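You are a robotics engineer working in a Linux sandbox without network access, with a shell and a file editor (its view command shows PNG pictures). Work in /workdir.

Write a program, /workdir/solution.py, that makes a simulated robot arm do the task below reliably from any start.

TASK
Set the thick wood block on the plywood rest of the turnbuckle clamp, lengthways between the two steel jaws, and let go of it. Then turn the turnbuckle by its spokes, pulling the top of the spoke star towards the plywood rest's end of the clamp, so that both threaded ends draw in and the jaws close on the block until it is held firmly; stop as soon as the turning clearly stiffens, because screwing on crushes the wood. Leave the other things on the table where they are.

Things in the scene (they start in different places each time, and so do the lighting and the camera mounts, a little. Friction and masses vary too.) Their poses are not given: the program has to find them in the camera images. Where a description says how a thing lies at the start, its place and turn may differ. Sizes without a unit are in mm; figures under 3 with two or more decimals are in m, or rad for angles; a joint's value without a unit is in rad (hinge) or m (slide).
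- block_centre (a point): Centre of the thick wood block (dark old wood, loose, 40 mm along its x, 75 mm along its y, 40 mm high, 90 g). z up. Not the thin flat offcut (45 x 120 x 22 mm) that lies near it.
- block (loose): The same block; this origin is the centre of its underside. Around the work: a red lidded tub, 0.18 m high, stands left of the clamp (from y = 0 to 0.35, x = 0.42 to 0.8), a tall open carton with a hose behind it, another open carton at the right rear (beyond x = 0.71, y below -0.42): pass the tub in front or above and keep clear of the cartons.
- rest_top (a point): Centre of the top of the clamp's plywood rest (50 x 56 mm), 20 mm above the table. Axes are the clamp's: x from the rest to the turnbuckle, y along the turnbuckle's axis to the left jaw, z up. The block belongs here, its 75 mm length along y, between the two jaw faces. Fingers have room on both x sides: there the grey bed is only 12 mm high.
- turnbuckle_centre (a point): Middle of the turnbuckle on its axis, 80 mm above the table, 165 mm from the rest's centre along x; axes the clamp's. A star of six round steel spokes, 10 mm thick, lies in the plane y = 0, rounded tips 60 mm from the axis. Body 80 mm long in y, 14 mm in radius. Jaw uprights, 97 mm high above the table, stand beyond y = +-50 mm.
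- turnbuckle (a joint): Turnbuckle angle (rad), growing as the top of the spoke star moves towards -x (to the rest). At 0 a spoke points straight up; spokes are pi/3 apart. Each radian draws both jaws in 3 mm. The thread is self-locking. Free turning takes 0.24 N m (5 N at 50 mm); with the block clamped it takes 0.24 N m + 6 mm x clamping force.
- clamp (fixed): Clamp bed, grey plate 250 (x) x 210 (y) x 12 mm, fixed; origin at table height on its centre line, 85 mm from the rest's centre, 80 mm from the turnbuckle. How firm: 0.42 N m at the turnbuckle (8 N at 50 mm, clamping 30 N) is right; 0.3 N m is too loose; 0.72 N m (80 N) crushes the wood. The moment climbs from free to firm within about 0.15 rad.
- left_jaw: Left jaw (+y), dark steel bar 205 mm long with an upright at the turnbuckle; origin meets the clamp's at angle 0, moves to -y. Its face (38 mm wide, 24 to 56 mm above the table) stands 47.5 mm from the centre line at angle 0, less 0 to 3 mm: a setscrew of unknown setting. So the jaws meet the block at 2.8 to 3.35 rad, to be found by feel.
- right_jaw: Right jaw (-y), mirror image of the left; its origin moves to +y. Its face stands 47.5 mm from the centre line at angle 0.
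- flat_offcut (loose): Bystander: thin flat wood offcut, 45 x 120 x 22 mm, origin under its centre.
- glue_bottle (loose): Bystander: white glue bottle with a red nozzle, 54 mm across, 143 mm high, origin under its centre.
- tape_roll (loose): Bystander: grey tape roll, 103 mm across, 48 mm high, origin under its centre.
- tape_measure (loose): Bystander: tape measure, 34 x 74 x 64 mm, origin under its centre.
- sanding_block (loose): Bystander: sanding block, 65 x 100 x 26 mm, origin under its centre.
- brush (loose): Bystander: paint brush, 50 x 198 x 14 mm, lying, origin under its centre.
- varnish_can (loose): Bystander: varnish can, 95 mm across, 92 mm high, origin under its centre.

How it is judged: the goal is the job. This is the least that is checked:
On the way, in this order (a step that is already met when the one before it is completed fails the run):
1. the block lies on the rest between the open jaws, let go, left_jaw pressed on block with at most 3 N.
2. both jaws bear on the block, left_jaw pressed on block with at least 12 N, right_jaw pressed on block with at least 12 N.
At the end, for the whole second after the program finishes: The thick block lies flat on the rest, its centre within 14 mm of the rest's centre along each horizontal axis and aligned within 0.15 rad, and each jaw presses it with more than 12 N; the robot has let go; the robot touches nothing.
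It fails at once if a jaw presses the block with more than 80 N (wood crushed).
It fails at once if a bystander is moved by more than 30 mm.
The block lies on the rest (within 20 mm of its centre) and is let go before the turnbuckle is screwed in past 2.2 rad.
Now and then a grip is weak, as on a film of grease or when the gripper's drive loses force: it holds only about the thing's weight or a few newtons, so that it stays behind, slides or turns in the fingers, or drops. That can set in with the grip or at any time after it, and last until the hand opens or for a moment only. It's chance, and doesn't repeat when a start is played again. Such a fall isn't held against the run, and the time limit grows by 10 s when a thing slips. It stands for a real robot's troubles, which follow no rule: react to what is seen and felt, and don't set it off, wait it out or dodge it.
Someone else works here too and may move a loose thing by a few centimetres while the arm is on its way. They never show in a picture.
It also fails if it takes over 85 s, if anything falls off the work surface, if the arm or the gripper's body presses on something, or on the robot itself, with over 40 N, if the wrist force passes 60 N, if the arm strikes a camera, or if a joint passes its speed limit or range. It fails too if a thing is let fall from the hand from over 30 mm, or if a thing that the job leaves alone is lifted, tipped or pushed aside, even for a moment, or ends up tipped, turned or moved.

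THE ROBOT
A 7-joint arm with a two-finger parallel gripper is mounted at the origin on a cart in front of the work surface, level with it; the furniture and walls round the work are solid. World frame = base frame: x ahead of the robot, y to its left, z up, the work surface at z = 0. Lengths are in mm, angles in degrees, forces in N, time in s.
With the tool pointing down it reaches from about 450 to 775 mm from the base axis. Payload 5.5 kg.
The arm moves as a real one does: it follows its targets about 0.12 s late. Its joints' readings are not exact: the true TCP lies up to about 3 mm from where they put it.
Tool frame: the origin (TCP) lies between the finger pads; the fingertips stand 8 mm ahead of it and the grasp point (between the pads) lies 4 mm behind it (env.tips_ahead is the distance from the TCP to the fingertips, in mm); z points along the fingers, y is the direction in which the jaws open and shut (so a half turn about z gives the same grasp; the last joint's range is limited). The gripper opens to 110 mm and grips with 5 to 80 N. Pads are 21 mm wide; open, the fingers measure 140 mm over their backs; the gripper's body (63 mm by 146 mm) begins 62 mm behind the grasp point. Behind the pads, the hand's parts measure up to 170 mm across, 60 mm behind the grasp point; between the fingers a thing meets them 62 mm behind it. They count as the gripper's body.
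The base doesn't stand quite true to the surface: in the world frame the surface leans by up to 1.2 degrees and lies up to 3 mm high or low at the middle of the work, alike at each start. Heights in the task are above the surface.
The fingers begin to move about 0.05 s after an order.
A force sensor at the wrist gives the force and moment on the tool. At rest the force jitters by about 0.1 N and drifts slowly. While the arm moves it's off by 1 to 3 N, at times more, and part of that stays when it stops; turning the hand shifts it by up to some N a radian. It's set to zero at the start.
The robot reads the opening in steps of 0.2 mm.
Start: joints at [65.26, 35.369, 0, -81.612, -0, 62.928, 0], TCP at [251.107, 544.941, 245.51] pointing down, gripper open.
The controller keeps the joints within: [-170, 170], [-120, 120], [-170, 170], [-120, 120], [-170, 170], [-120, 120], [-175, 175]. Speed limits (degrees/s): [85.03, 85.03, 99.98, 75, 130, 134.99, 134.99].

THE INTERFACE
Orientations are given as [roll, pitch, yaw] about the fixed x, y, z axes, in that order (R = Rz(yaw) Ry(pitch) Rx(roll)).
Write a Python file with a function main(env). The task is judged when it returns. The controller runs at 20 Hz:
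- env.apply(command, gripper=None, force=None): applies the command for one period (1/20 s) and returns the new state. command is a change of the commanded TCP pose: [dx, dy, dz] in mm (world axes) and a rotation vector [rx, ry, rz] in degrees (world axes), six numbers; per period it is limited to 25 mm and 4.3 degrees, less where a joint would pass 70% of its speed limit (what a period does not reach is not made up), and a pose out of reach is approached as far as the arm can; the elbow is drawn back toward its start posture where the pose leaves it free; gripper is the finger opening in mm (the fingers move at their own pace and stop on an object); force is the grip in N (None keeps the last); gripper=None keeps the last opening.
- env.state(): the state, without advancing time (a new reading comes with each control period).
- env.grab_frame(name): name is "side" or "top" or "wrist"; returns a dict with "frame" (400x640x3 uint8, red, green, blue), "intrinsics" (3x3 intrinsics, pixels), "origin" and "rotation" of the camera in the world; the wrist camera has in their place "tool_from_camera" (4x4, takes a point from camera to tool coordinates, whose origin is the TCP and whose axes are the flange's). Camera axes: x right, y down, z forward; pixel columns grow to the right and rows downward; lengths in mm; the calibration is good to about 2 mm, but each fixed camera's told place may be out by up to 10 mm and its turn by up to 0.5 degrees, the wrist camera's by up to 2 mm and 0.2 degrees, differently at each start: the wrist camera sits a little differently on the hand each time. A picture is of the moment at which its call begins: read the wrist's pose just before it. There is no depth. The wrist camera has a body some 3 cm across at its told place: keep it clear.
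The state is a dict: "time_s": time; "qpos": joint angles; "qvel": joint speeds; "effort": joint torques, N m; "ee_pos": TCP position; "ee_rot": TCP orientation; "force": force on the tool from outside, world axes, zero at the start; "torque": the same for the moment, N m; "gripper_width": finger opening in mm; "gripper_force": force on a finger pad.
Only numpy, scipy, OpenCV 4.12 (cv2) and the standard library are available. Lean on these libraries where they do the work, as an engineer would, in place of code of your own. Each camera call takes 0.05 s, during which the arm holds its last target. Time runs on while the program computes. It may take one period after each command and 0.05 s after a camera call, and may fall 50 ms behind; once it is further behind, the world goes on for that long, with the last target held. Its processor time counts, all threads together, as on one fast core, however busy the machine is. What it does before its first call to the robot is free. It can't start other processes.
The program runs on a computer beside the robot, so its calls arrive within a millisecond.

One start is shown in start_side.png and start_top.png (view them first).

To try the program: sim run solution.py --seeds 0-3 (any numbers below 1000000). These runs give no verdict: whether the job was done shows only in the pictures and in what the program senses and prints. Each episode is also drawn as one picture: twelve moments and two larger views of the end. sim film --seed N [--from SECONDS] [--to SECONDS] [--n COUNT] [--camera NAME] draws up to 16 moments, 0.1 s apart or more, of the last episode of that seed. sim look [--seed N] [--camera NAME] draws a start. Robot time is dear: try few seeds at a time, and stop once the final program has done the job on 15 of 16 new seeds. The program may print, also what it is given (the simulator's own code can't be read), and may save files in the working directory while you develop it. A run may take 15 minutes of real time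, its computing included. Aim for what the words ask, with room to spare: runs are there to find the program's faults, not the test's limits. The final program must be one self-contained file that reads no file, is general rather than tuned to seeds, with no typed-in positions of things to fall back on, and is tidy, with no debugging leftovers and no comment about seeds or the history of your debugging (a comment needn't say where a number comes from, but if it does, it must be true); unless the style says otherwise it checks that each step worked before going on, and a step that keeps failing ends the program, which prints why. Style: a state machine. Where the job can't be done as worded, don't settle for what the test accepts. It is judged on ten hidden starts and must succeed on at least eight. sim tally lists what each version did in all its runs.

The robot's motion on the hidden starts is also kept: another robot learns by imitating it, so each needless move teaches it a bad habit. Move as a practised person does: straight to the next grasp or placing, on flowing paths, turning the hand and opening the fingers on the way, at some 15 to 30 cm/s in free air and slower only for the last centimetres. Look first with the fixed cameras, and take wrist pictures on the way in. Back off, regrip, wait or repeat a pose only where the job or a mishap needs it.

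View /workdir/start_side.png

View /workdir/start_top.png

```bash
cd /workdir; ls -la; sim --help; sim run --help; sim look --help; sim film --help; nproc; python3 -V
```

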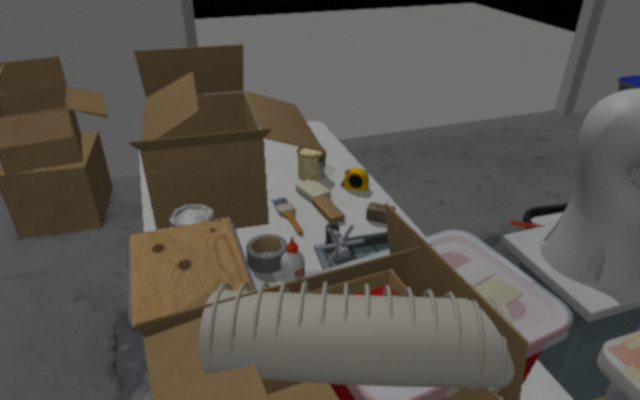

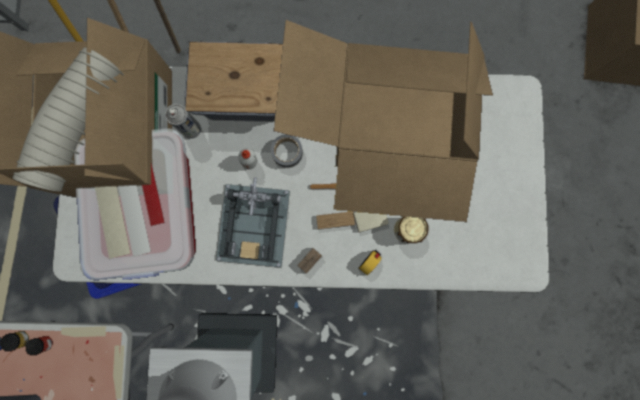

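```text
total 612
drwxr-xr-x  3 agent agent   4096 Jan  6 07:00 .
drwxr-xr-x 23 root  root    4096 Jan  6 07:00 ..
drwxr-xr-x  2 agent agent   4096 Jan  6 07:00 pics
-rw-r--r--  1 agent agent 304888 Jan  1  1970 start_side.png
-rw-r--r--  1 agent agent 306572 Jan  1  1970 start_top.png
usage: sim [-h] {run,look,film,tally} ...

positional arguments:
  {run,look,film,tally}

options:
  -h, --help            show this help message and exit
usage: sim run [-h] [--seeds SEEDS] [--film] program

positional arguments:
  program

options:
  -h, --help     show this help message and exit
  --seeds SEEDS
  --film
usage: sim look [-h] [--seed SEED] [--camera CAMERA]

options:
  -h, --help       show this help message and exit
  --seed SEED
  --camera CAMERA
usage: sim film [-h] [--seed SEED] [--from START] [--to STOP] [--n N]
                [--camera CAMERA]

options:
  -h, --help       show this help message and exit
  --seed SEED
  --from START
  --to STOP
  --n N
  --camera CAMERA
4
Python 3.13.15
```

```bash
cd /workdir; for s in 0 1 2 3 4 5; do sim look --seed $s --camera top; done; sim look --seed 0 --camera wrist; sim look --seed 0; ls -la pics; sim tally
```

```text
picture: /workdir/pics/look_1.png
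picture: /workdir/pics/look_2.png
picture: /workdir/pics/look_3.png
picture: /workdir/pics/look_4.png
picture: /workdir/pics/look_5.png
picture: /workdir/pics/look_6.png
picture: /workdir/pics/look_7.png
picture: /workdir/pics/look_8.png
total 2504
drwxr-xr-x 2 agent agent   4096 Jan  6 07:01 .
drwxr-xr-x 3 agent agent   4096 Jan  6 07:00 ..
-rw-r--r-- 1 agent agent 307201 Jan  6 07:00 look_1.png
-rw-r--r-- 1 agent agent 308107 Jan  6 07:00 look_2.png
-rw-r--r-- 1 agent agent 313305 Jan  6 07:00 look_3.png
-rw-r--r-- 1 agent agent 307181 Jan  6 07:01 look_4.png
-rw-r--r-- 1 agent agent 309557 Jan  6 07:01 look_5.png
-rw-r--r-- 1 agent agent 309611 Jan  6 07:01 look_6.png
-rw-r--r-- 1 agent agent 383850 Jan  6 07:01 look_7.png
-rw-r--r-- 1 agent agent 302789 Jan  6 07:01 look_8.png
no runs yet
```

```bash
cd /workdir; cat > m.py <<'E'
import cv2,numpy as np
ims=[cv2.resize(cv2.imread(f'pics/look_{i}.png')[120:320,170:450],None,fx=2.5,fy=2.5,interpolation=cv2.INTER_CUBIC) for i in range(1,7)]
cv2.imwrite('m.png',np.vstack([np.hstack(ims[i:i+2]) for i in (0,2,4)]))
E
python3 m.py
```

View /workdir/m.png

View /workdir/pics/look_7.png

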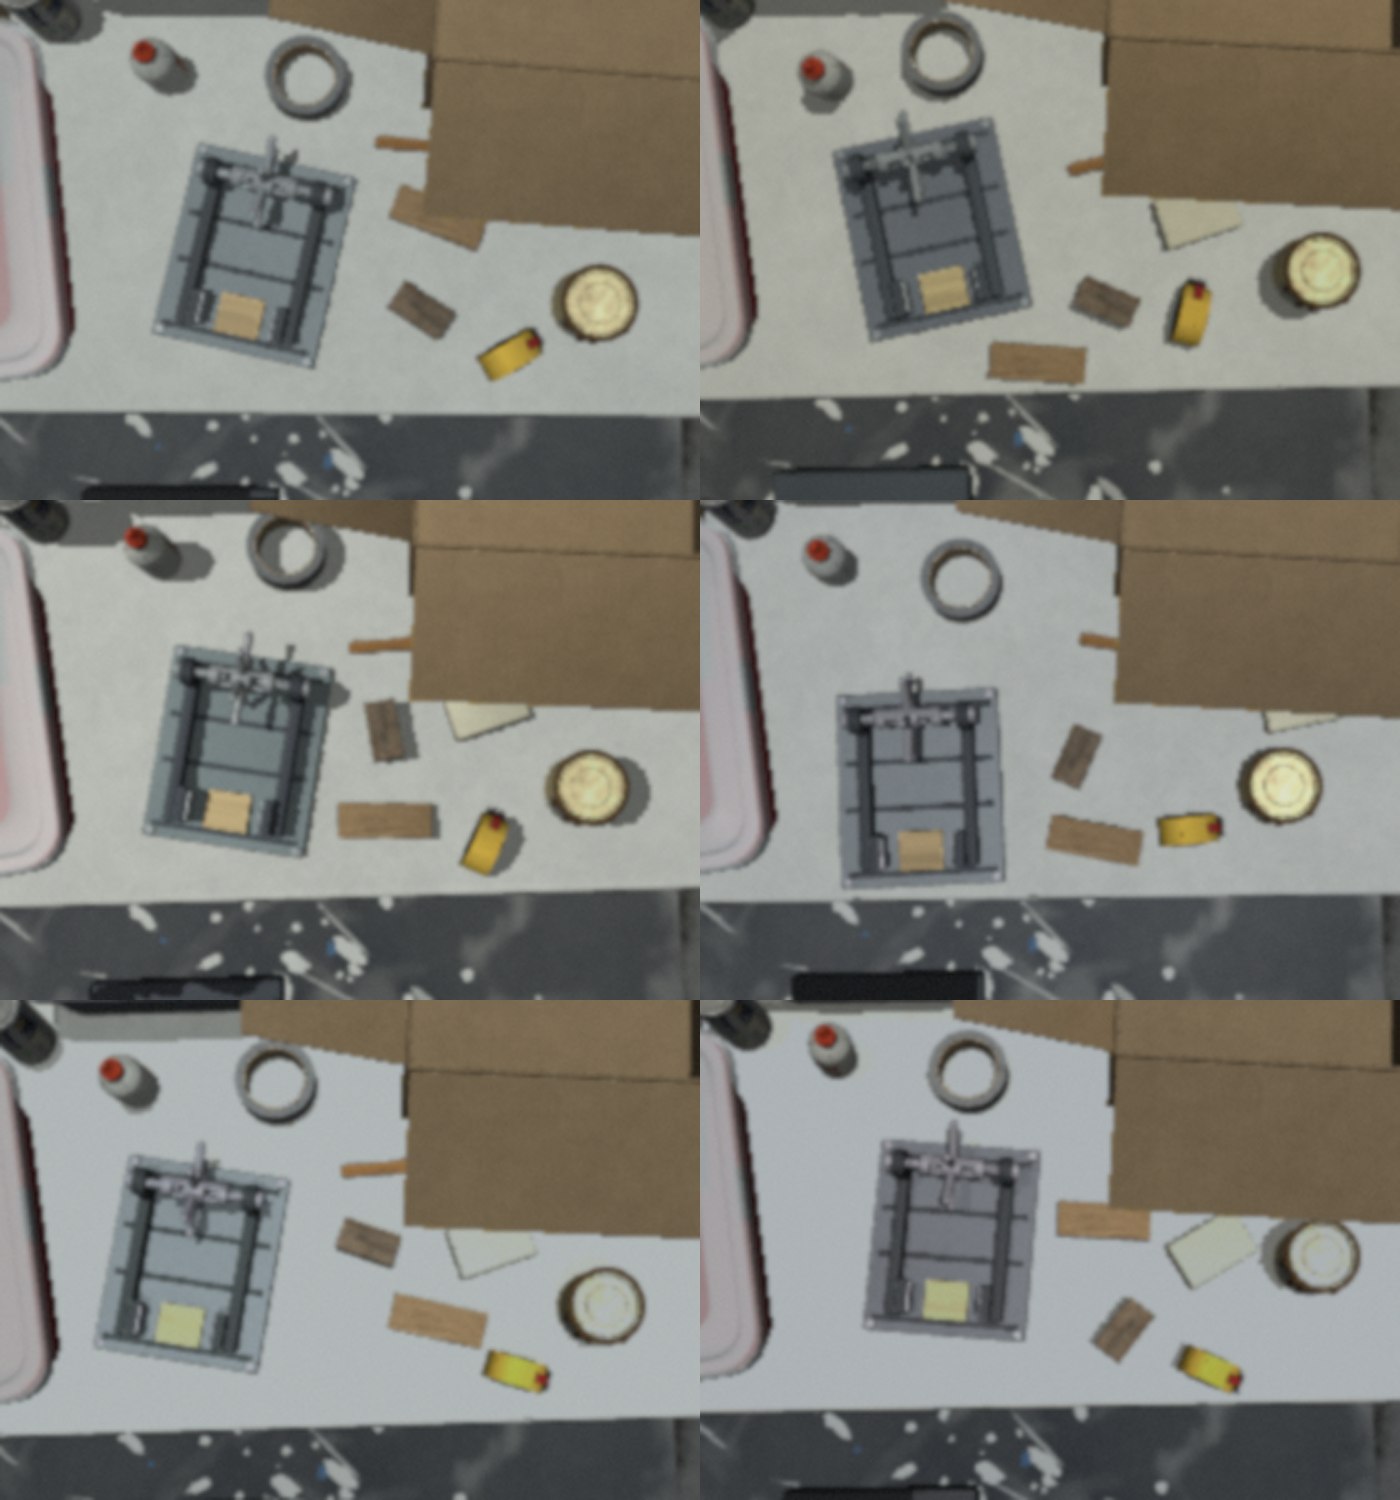

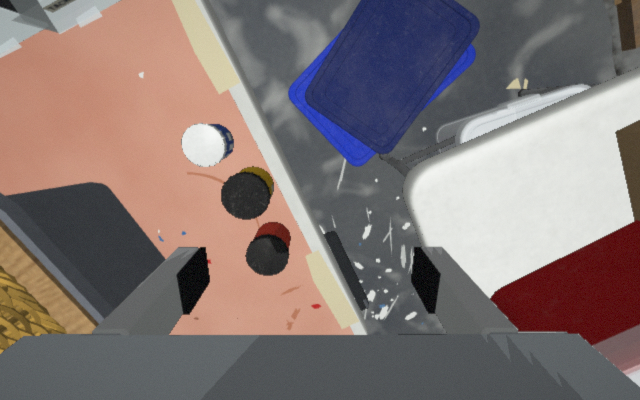

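```bash
cd /workdir; mkdir -p d; cat > p0.py <<'E'
import numpy as np,pickle,time
def main(env):
    np.set_printoptions(precision=3,suppress=True)
    s=env.state(); print(s, env.tips_ahead, [a for a in dir(env) if a[0]!='_'])
    o={'s':s}
    for n in ('top','side','wrist'):
        f=env.grab_frame(n); o[n]=f
        print(n,{k:v for k,v in f.items() if k!='frame'})
    pickle.dump(o,open('d/p0_%d.pkl'%(time.time()*1000%1e8),'wb'))
E
sim run p0.py --seeds 0-1; ls d pics
```

```text
seed 0: ran (1.45 s)
  peaks (forces smoothed over 0.04 s; joint_speed as a share of its limit): {'wrist_N': 0.04, 'joint_speed': 0.0}
  printed:
    {'time_s': 0.0, 'qpos': array([ 65.26 ,  35.369,   0.001, -81.612,   0.   ,  62.927,   0.001]), 'qvel': array([-0.055, -0.026, -0.014, -0.009,  0.022,  0.057,  0.012]), 'effort': array([ -0.551, -60.061,  -0.758,  24.752,  -0.669,  -0.002,   0.023]), 'ee_pos': array([251.107, 544.947, 245.513]), 'ee_rot': array([ 180.   ,    0.092, -114.74 ]), 'force': array([0., 0., 0.]), 'torque': array([-0.003, -0.002, -0.004]), 'gripper_force': 0.0, 'gripper_width': 110.594} 8.0 ['Unreachable', 'apply', 'grab_frame', 'state', 'tips_ahead']
    top {'intrinsics': array([[430.907,   0.   , 319.855],
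           [  0.   , 430.907, 201.223],
           [  0.   ,   0.   ,   1.   ]]), 'origin': array([ 477.101, -347.586, 1384.92 ]), 'rotation': array([-173.96 ,   -0.136,  -90.01 ])}
    side {'intrinsics': array([[487.878,   0.   , 322.277],
           [  0.   , 487.878, 206.761],
           [  0.   ,   0.   ,   1.   ]]), 'origin': array([953.515, 706.818, 747.639]), 'rotation': array([-120.451,   -0.092,  161.776])}
    wrist {'intrinsics': array([[286.673,   0.   , 318.54 ],
           [  0.   , 286.673, 201.339],
           [  0.   ,   0.   ,   1.   ]]), 'tool_from_camera': array([[   0.   ,    0.953,    0.302,  -78.738],
           [  -1.   ,    0.001,   -0.001,   -4.755],
           [  -0.001,   -0.302,    0.953, -129.017],
           [   0.   ,    0.   ,    0.   ,    1.   ]])}
seed 1: ran (1.45 s)
  peaks (forces smoothed over 0.04 s; joint_speed as a share of its limit): {'wrist_N': 0.04, 'joint_speed': 0.0}
  printed:
    {'time_s': 0.0, 'qpos': array([ 65.26 ,  35.369,   0.   , -81.612,   0.   ,  62.928,  -0.   ]), 'qvel': array([-0.049, -0.011,  0.065,  0.026,  0.027,  0.026,  0.024]), 'effort': array([ -0.547, -60.036,  -0.746,  24.782,  -0.646,   0.008,   0.023]), 'ee_pos': array([251.104, 544.939, 245.507]), 'ee_rot': array([ 180.   ,    0.091, -114.74 ]), 'force': array([0., 0., 0.]), 'torque': array([ 0.004, -0.01 ,  0.003]), 'gripper_force': 0.0, 'gripper_width': 110.594} 8.0 ['Unreachable', 'apply', 'grab_frame', 'state', 'tips_ahead']
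    top {'intrinsics': array([[430.907,   0.   , 319.855],
           [  0.   , 430.907, 201.223],
           [  0.   ,   0.   ,   1.   ]]), 'origin': array([ 471.854, -356.772, 1377.32 ]), 'rotation': array([-175.346,   -0.184,  -91.093])}
    side {'intrinsics': array([[487.878,   0.   , 322.277],
           [  0.   , 487.878, 206.761],
           [  0.   ,   0.   ,   1.   ]]), 'origin': array([971.445, 711.413, 771.14 ]), 'rotation': array([-121.233,   -0.167,  160.989])}
    wrist {'intrinsics': array([[286.673,   0.   , 318.54 ],
           [  0.   , 286.673, 201.339],
           [  0.   ,   0.   ,   1.   ]]), 'tool_from_camera': array([[   0.   ,    0.953,    0.302,  -78.738],
           [  -1.   ,    0.001,   -0.001,   -4.754],
           [  -0.001,   -0.302,    0.953, -129.018],
           [   0.   ,    0.   ,    0.   ,    1.   ]])}
2 run
d:
p0_18902937.pkl
p0_18903201.pkl

pics:
look_1.png
look_2.png
look_3.png
look_4.png
look_5.png
look_6.png
look_7.png
look_8.png
```

```bash
cd /workdir; cat > m.py <<'E'
import cv2,numpy as np,pickle,glob
o=pickle.load(open(sorted(glob.glob('d/p0*'))[0],'rb'))
for n in('top','side'):
    cv2.imwrite(n+'.png',cv2.resize(o[n]['frame'][...,::-1],None,fx=2.5,fy=2.5,interpolation=cv2.INTER_CUBIC))
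E
python3 m.py; for s in $(seq 6 45); do sim look --seed $s --camera top >/dev/null; done; ls pics | wc -l
```

View /workdir/top.png

View /workdir/side.png

```text
48
```

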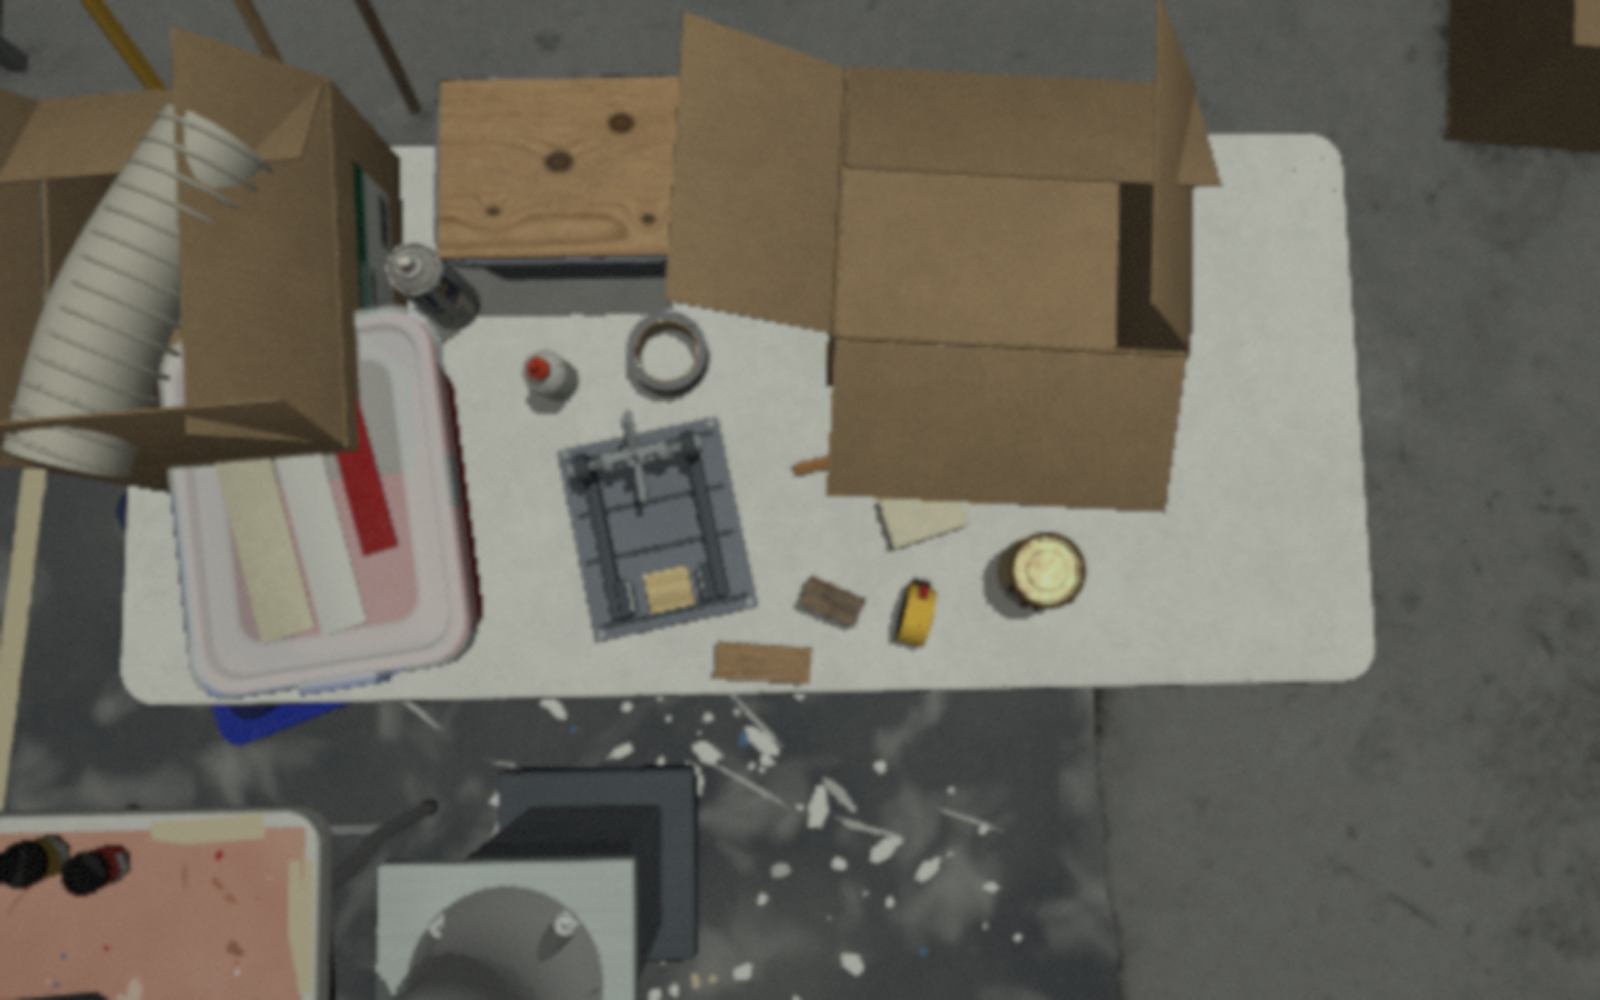

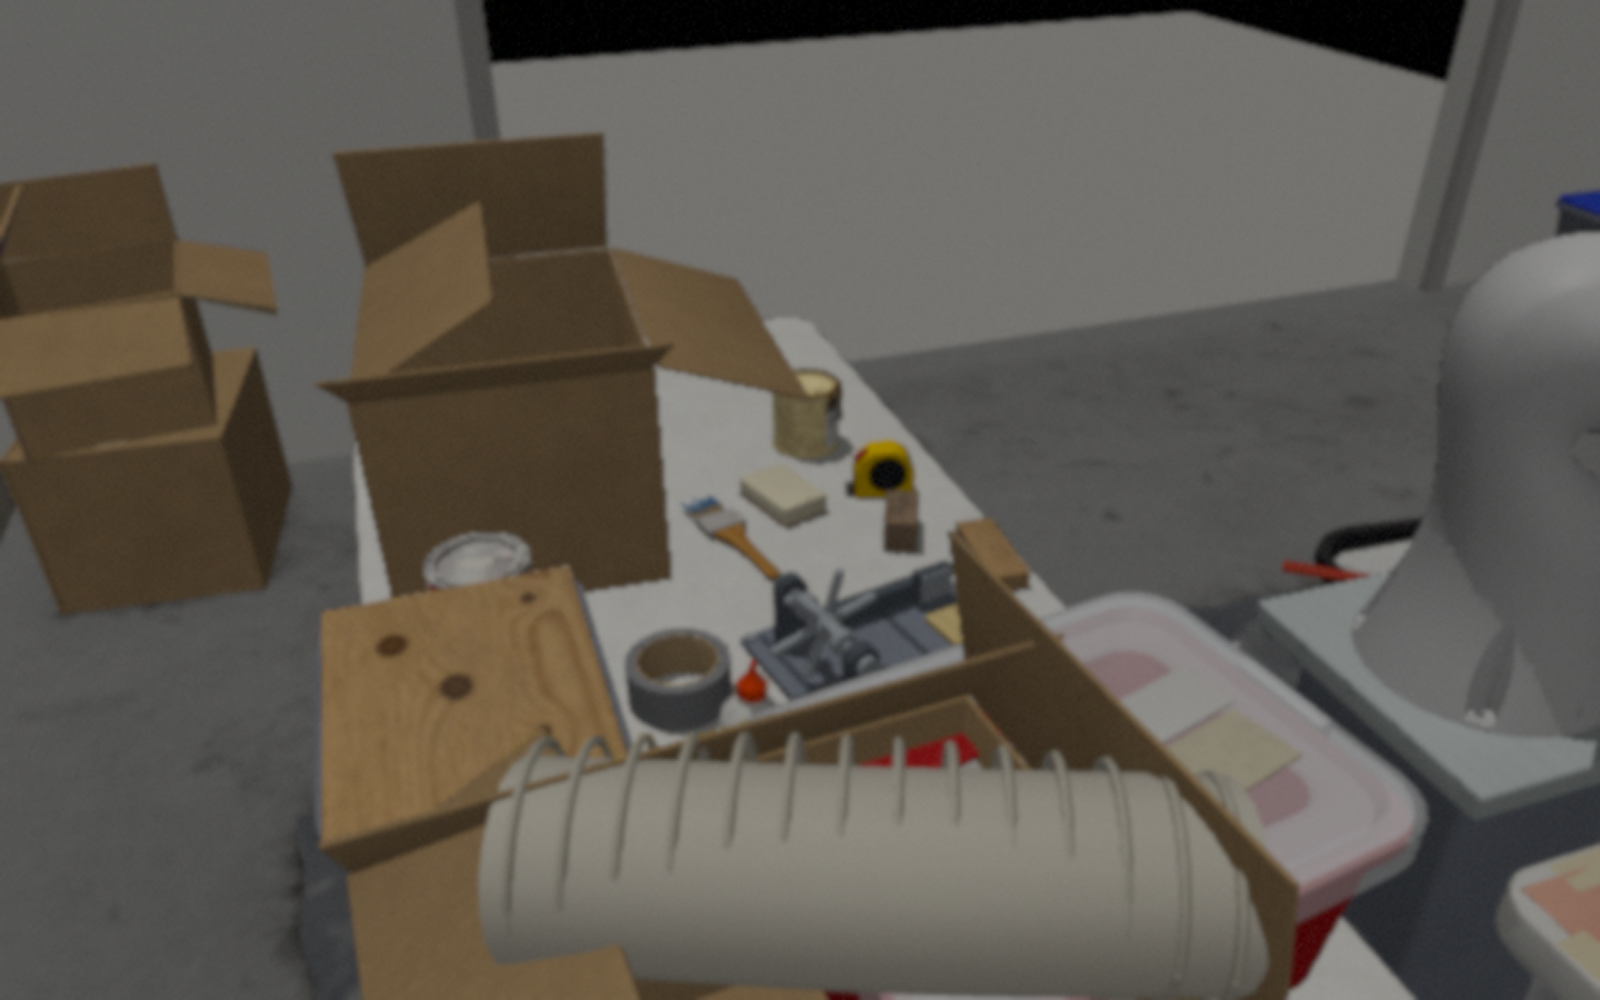

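```bash
cd /workdir; cat > m.py <<'E'
import cv2,numpy as np,pickle,glob
from scipy.spatial.transform import Rotation as Rot
np.set_printoptions(precision=1,suppress=True)
o=pickle.load(open(sorted(glob.glob('d/p0*'))[0],'rb'))
def ray(n,p):
    f=o[n];R=Rot.from_euler('xyz',f['rotation'],degrees=True).as_matrix()
    d=R@np.linalg.solve(f['intrinsics'],[(p[0]+.5)/2.5-.5,(p[1]+.5)/2.5-.5,1]);return f['origin'],d/np.linalg.norm(d)
def tri(a,b):
    (o1,d1),(o2,d2)=ray('top',a),ray('side',b)
    t=np.linalg.lstsq(np.c_[d1,-d2],o2-o1,rcond=None)[0];return (o1+d1*t[0]+o2+d2*t[1])/2,np.linalg.norm(o1+d1*t[0]-o2-d2*t[1])
print(o['top']['origin'])
for n,a,b in [('flapFL',(828,494),(806,398)),('flapFR',(1165,511),(738,279)),('hinge R',(1188,352),(612,248)),('leftflap',(668,298),(670,346)),('tall',(350,447),(950,535)),('tall2',(0,455),(1297,887)),('block',(832,598),(902,503)),('glue',(537,369),(752,668))]: print(n,*tri(a,b))
ims=[cv2.resize(cv2.imread(f'pics/look_{i}.png')[130:310,190:410],None,fx=1.1,fy=1.1,interpolation=cv2.INTER_CUBIC) for i in range(9,49)]
cv2.imwrite('m.png',np.vstack([np.hstack(ims[i:i+8]) for i in range(0,40,8)]))
E
python3 m.py
```

View /workdir/m.png

```text
[ 471.9 -356.8 1377.3]
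flapFL [ 582.7 -394.9  207.9] 12.010590892876715
flapFR [ 554.4 -760.   209.6] 6.045511646418071
hinge R [ 715.8 -772.2  265.2] 2.7019893378203297
leftflap [ 761.4 -238.7  355.1] 8.967692539842542
tall [632.8  74.3 325. ] 24.570893103365346
tall2 [622.4 414.2 332.3] 8.34824947330634
block [ 465.8 -400.8   53.6] 5.981632726600485
glue [743.6 -60.7 135.7] 14.958562844135749
```

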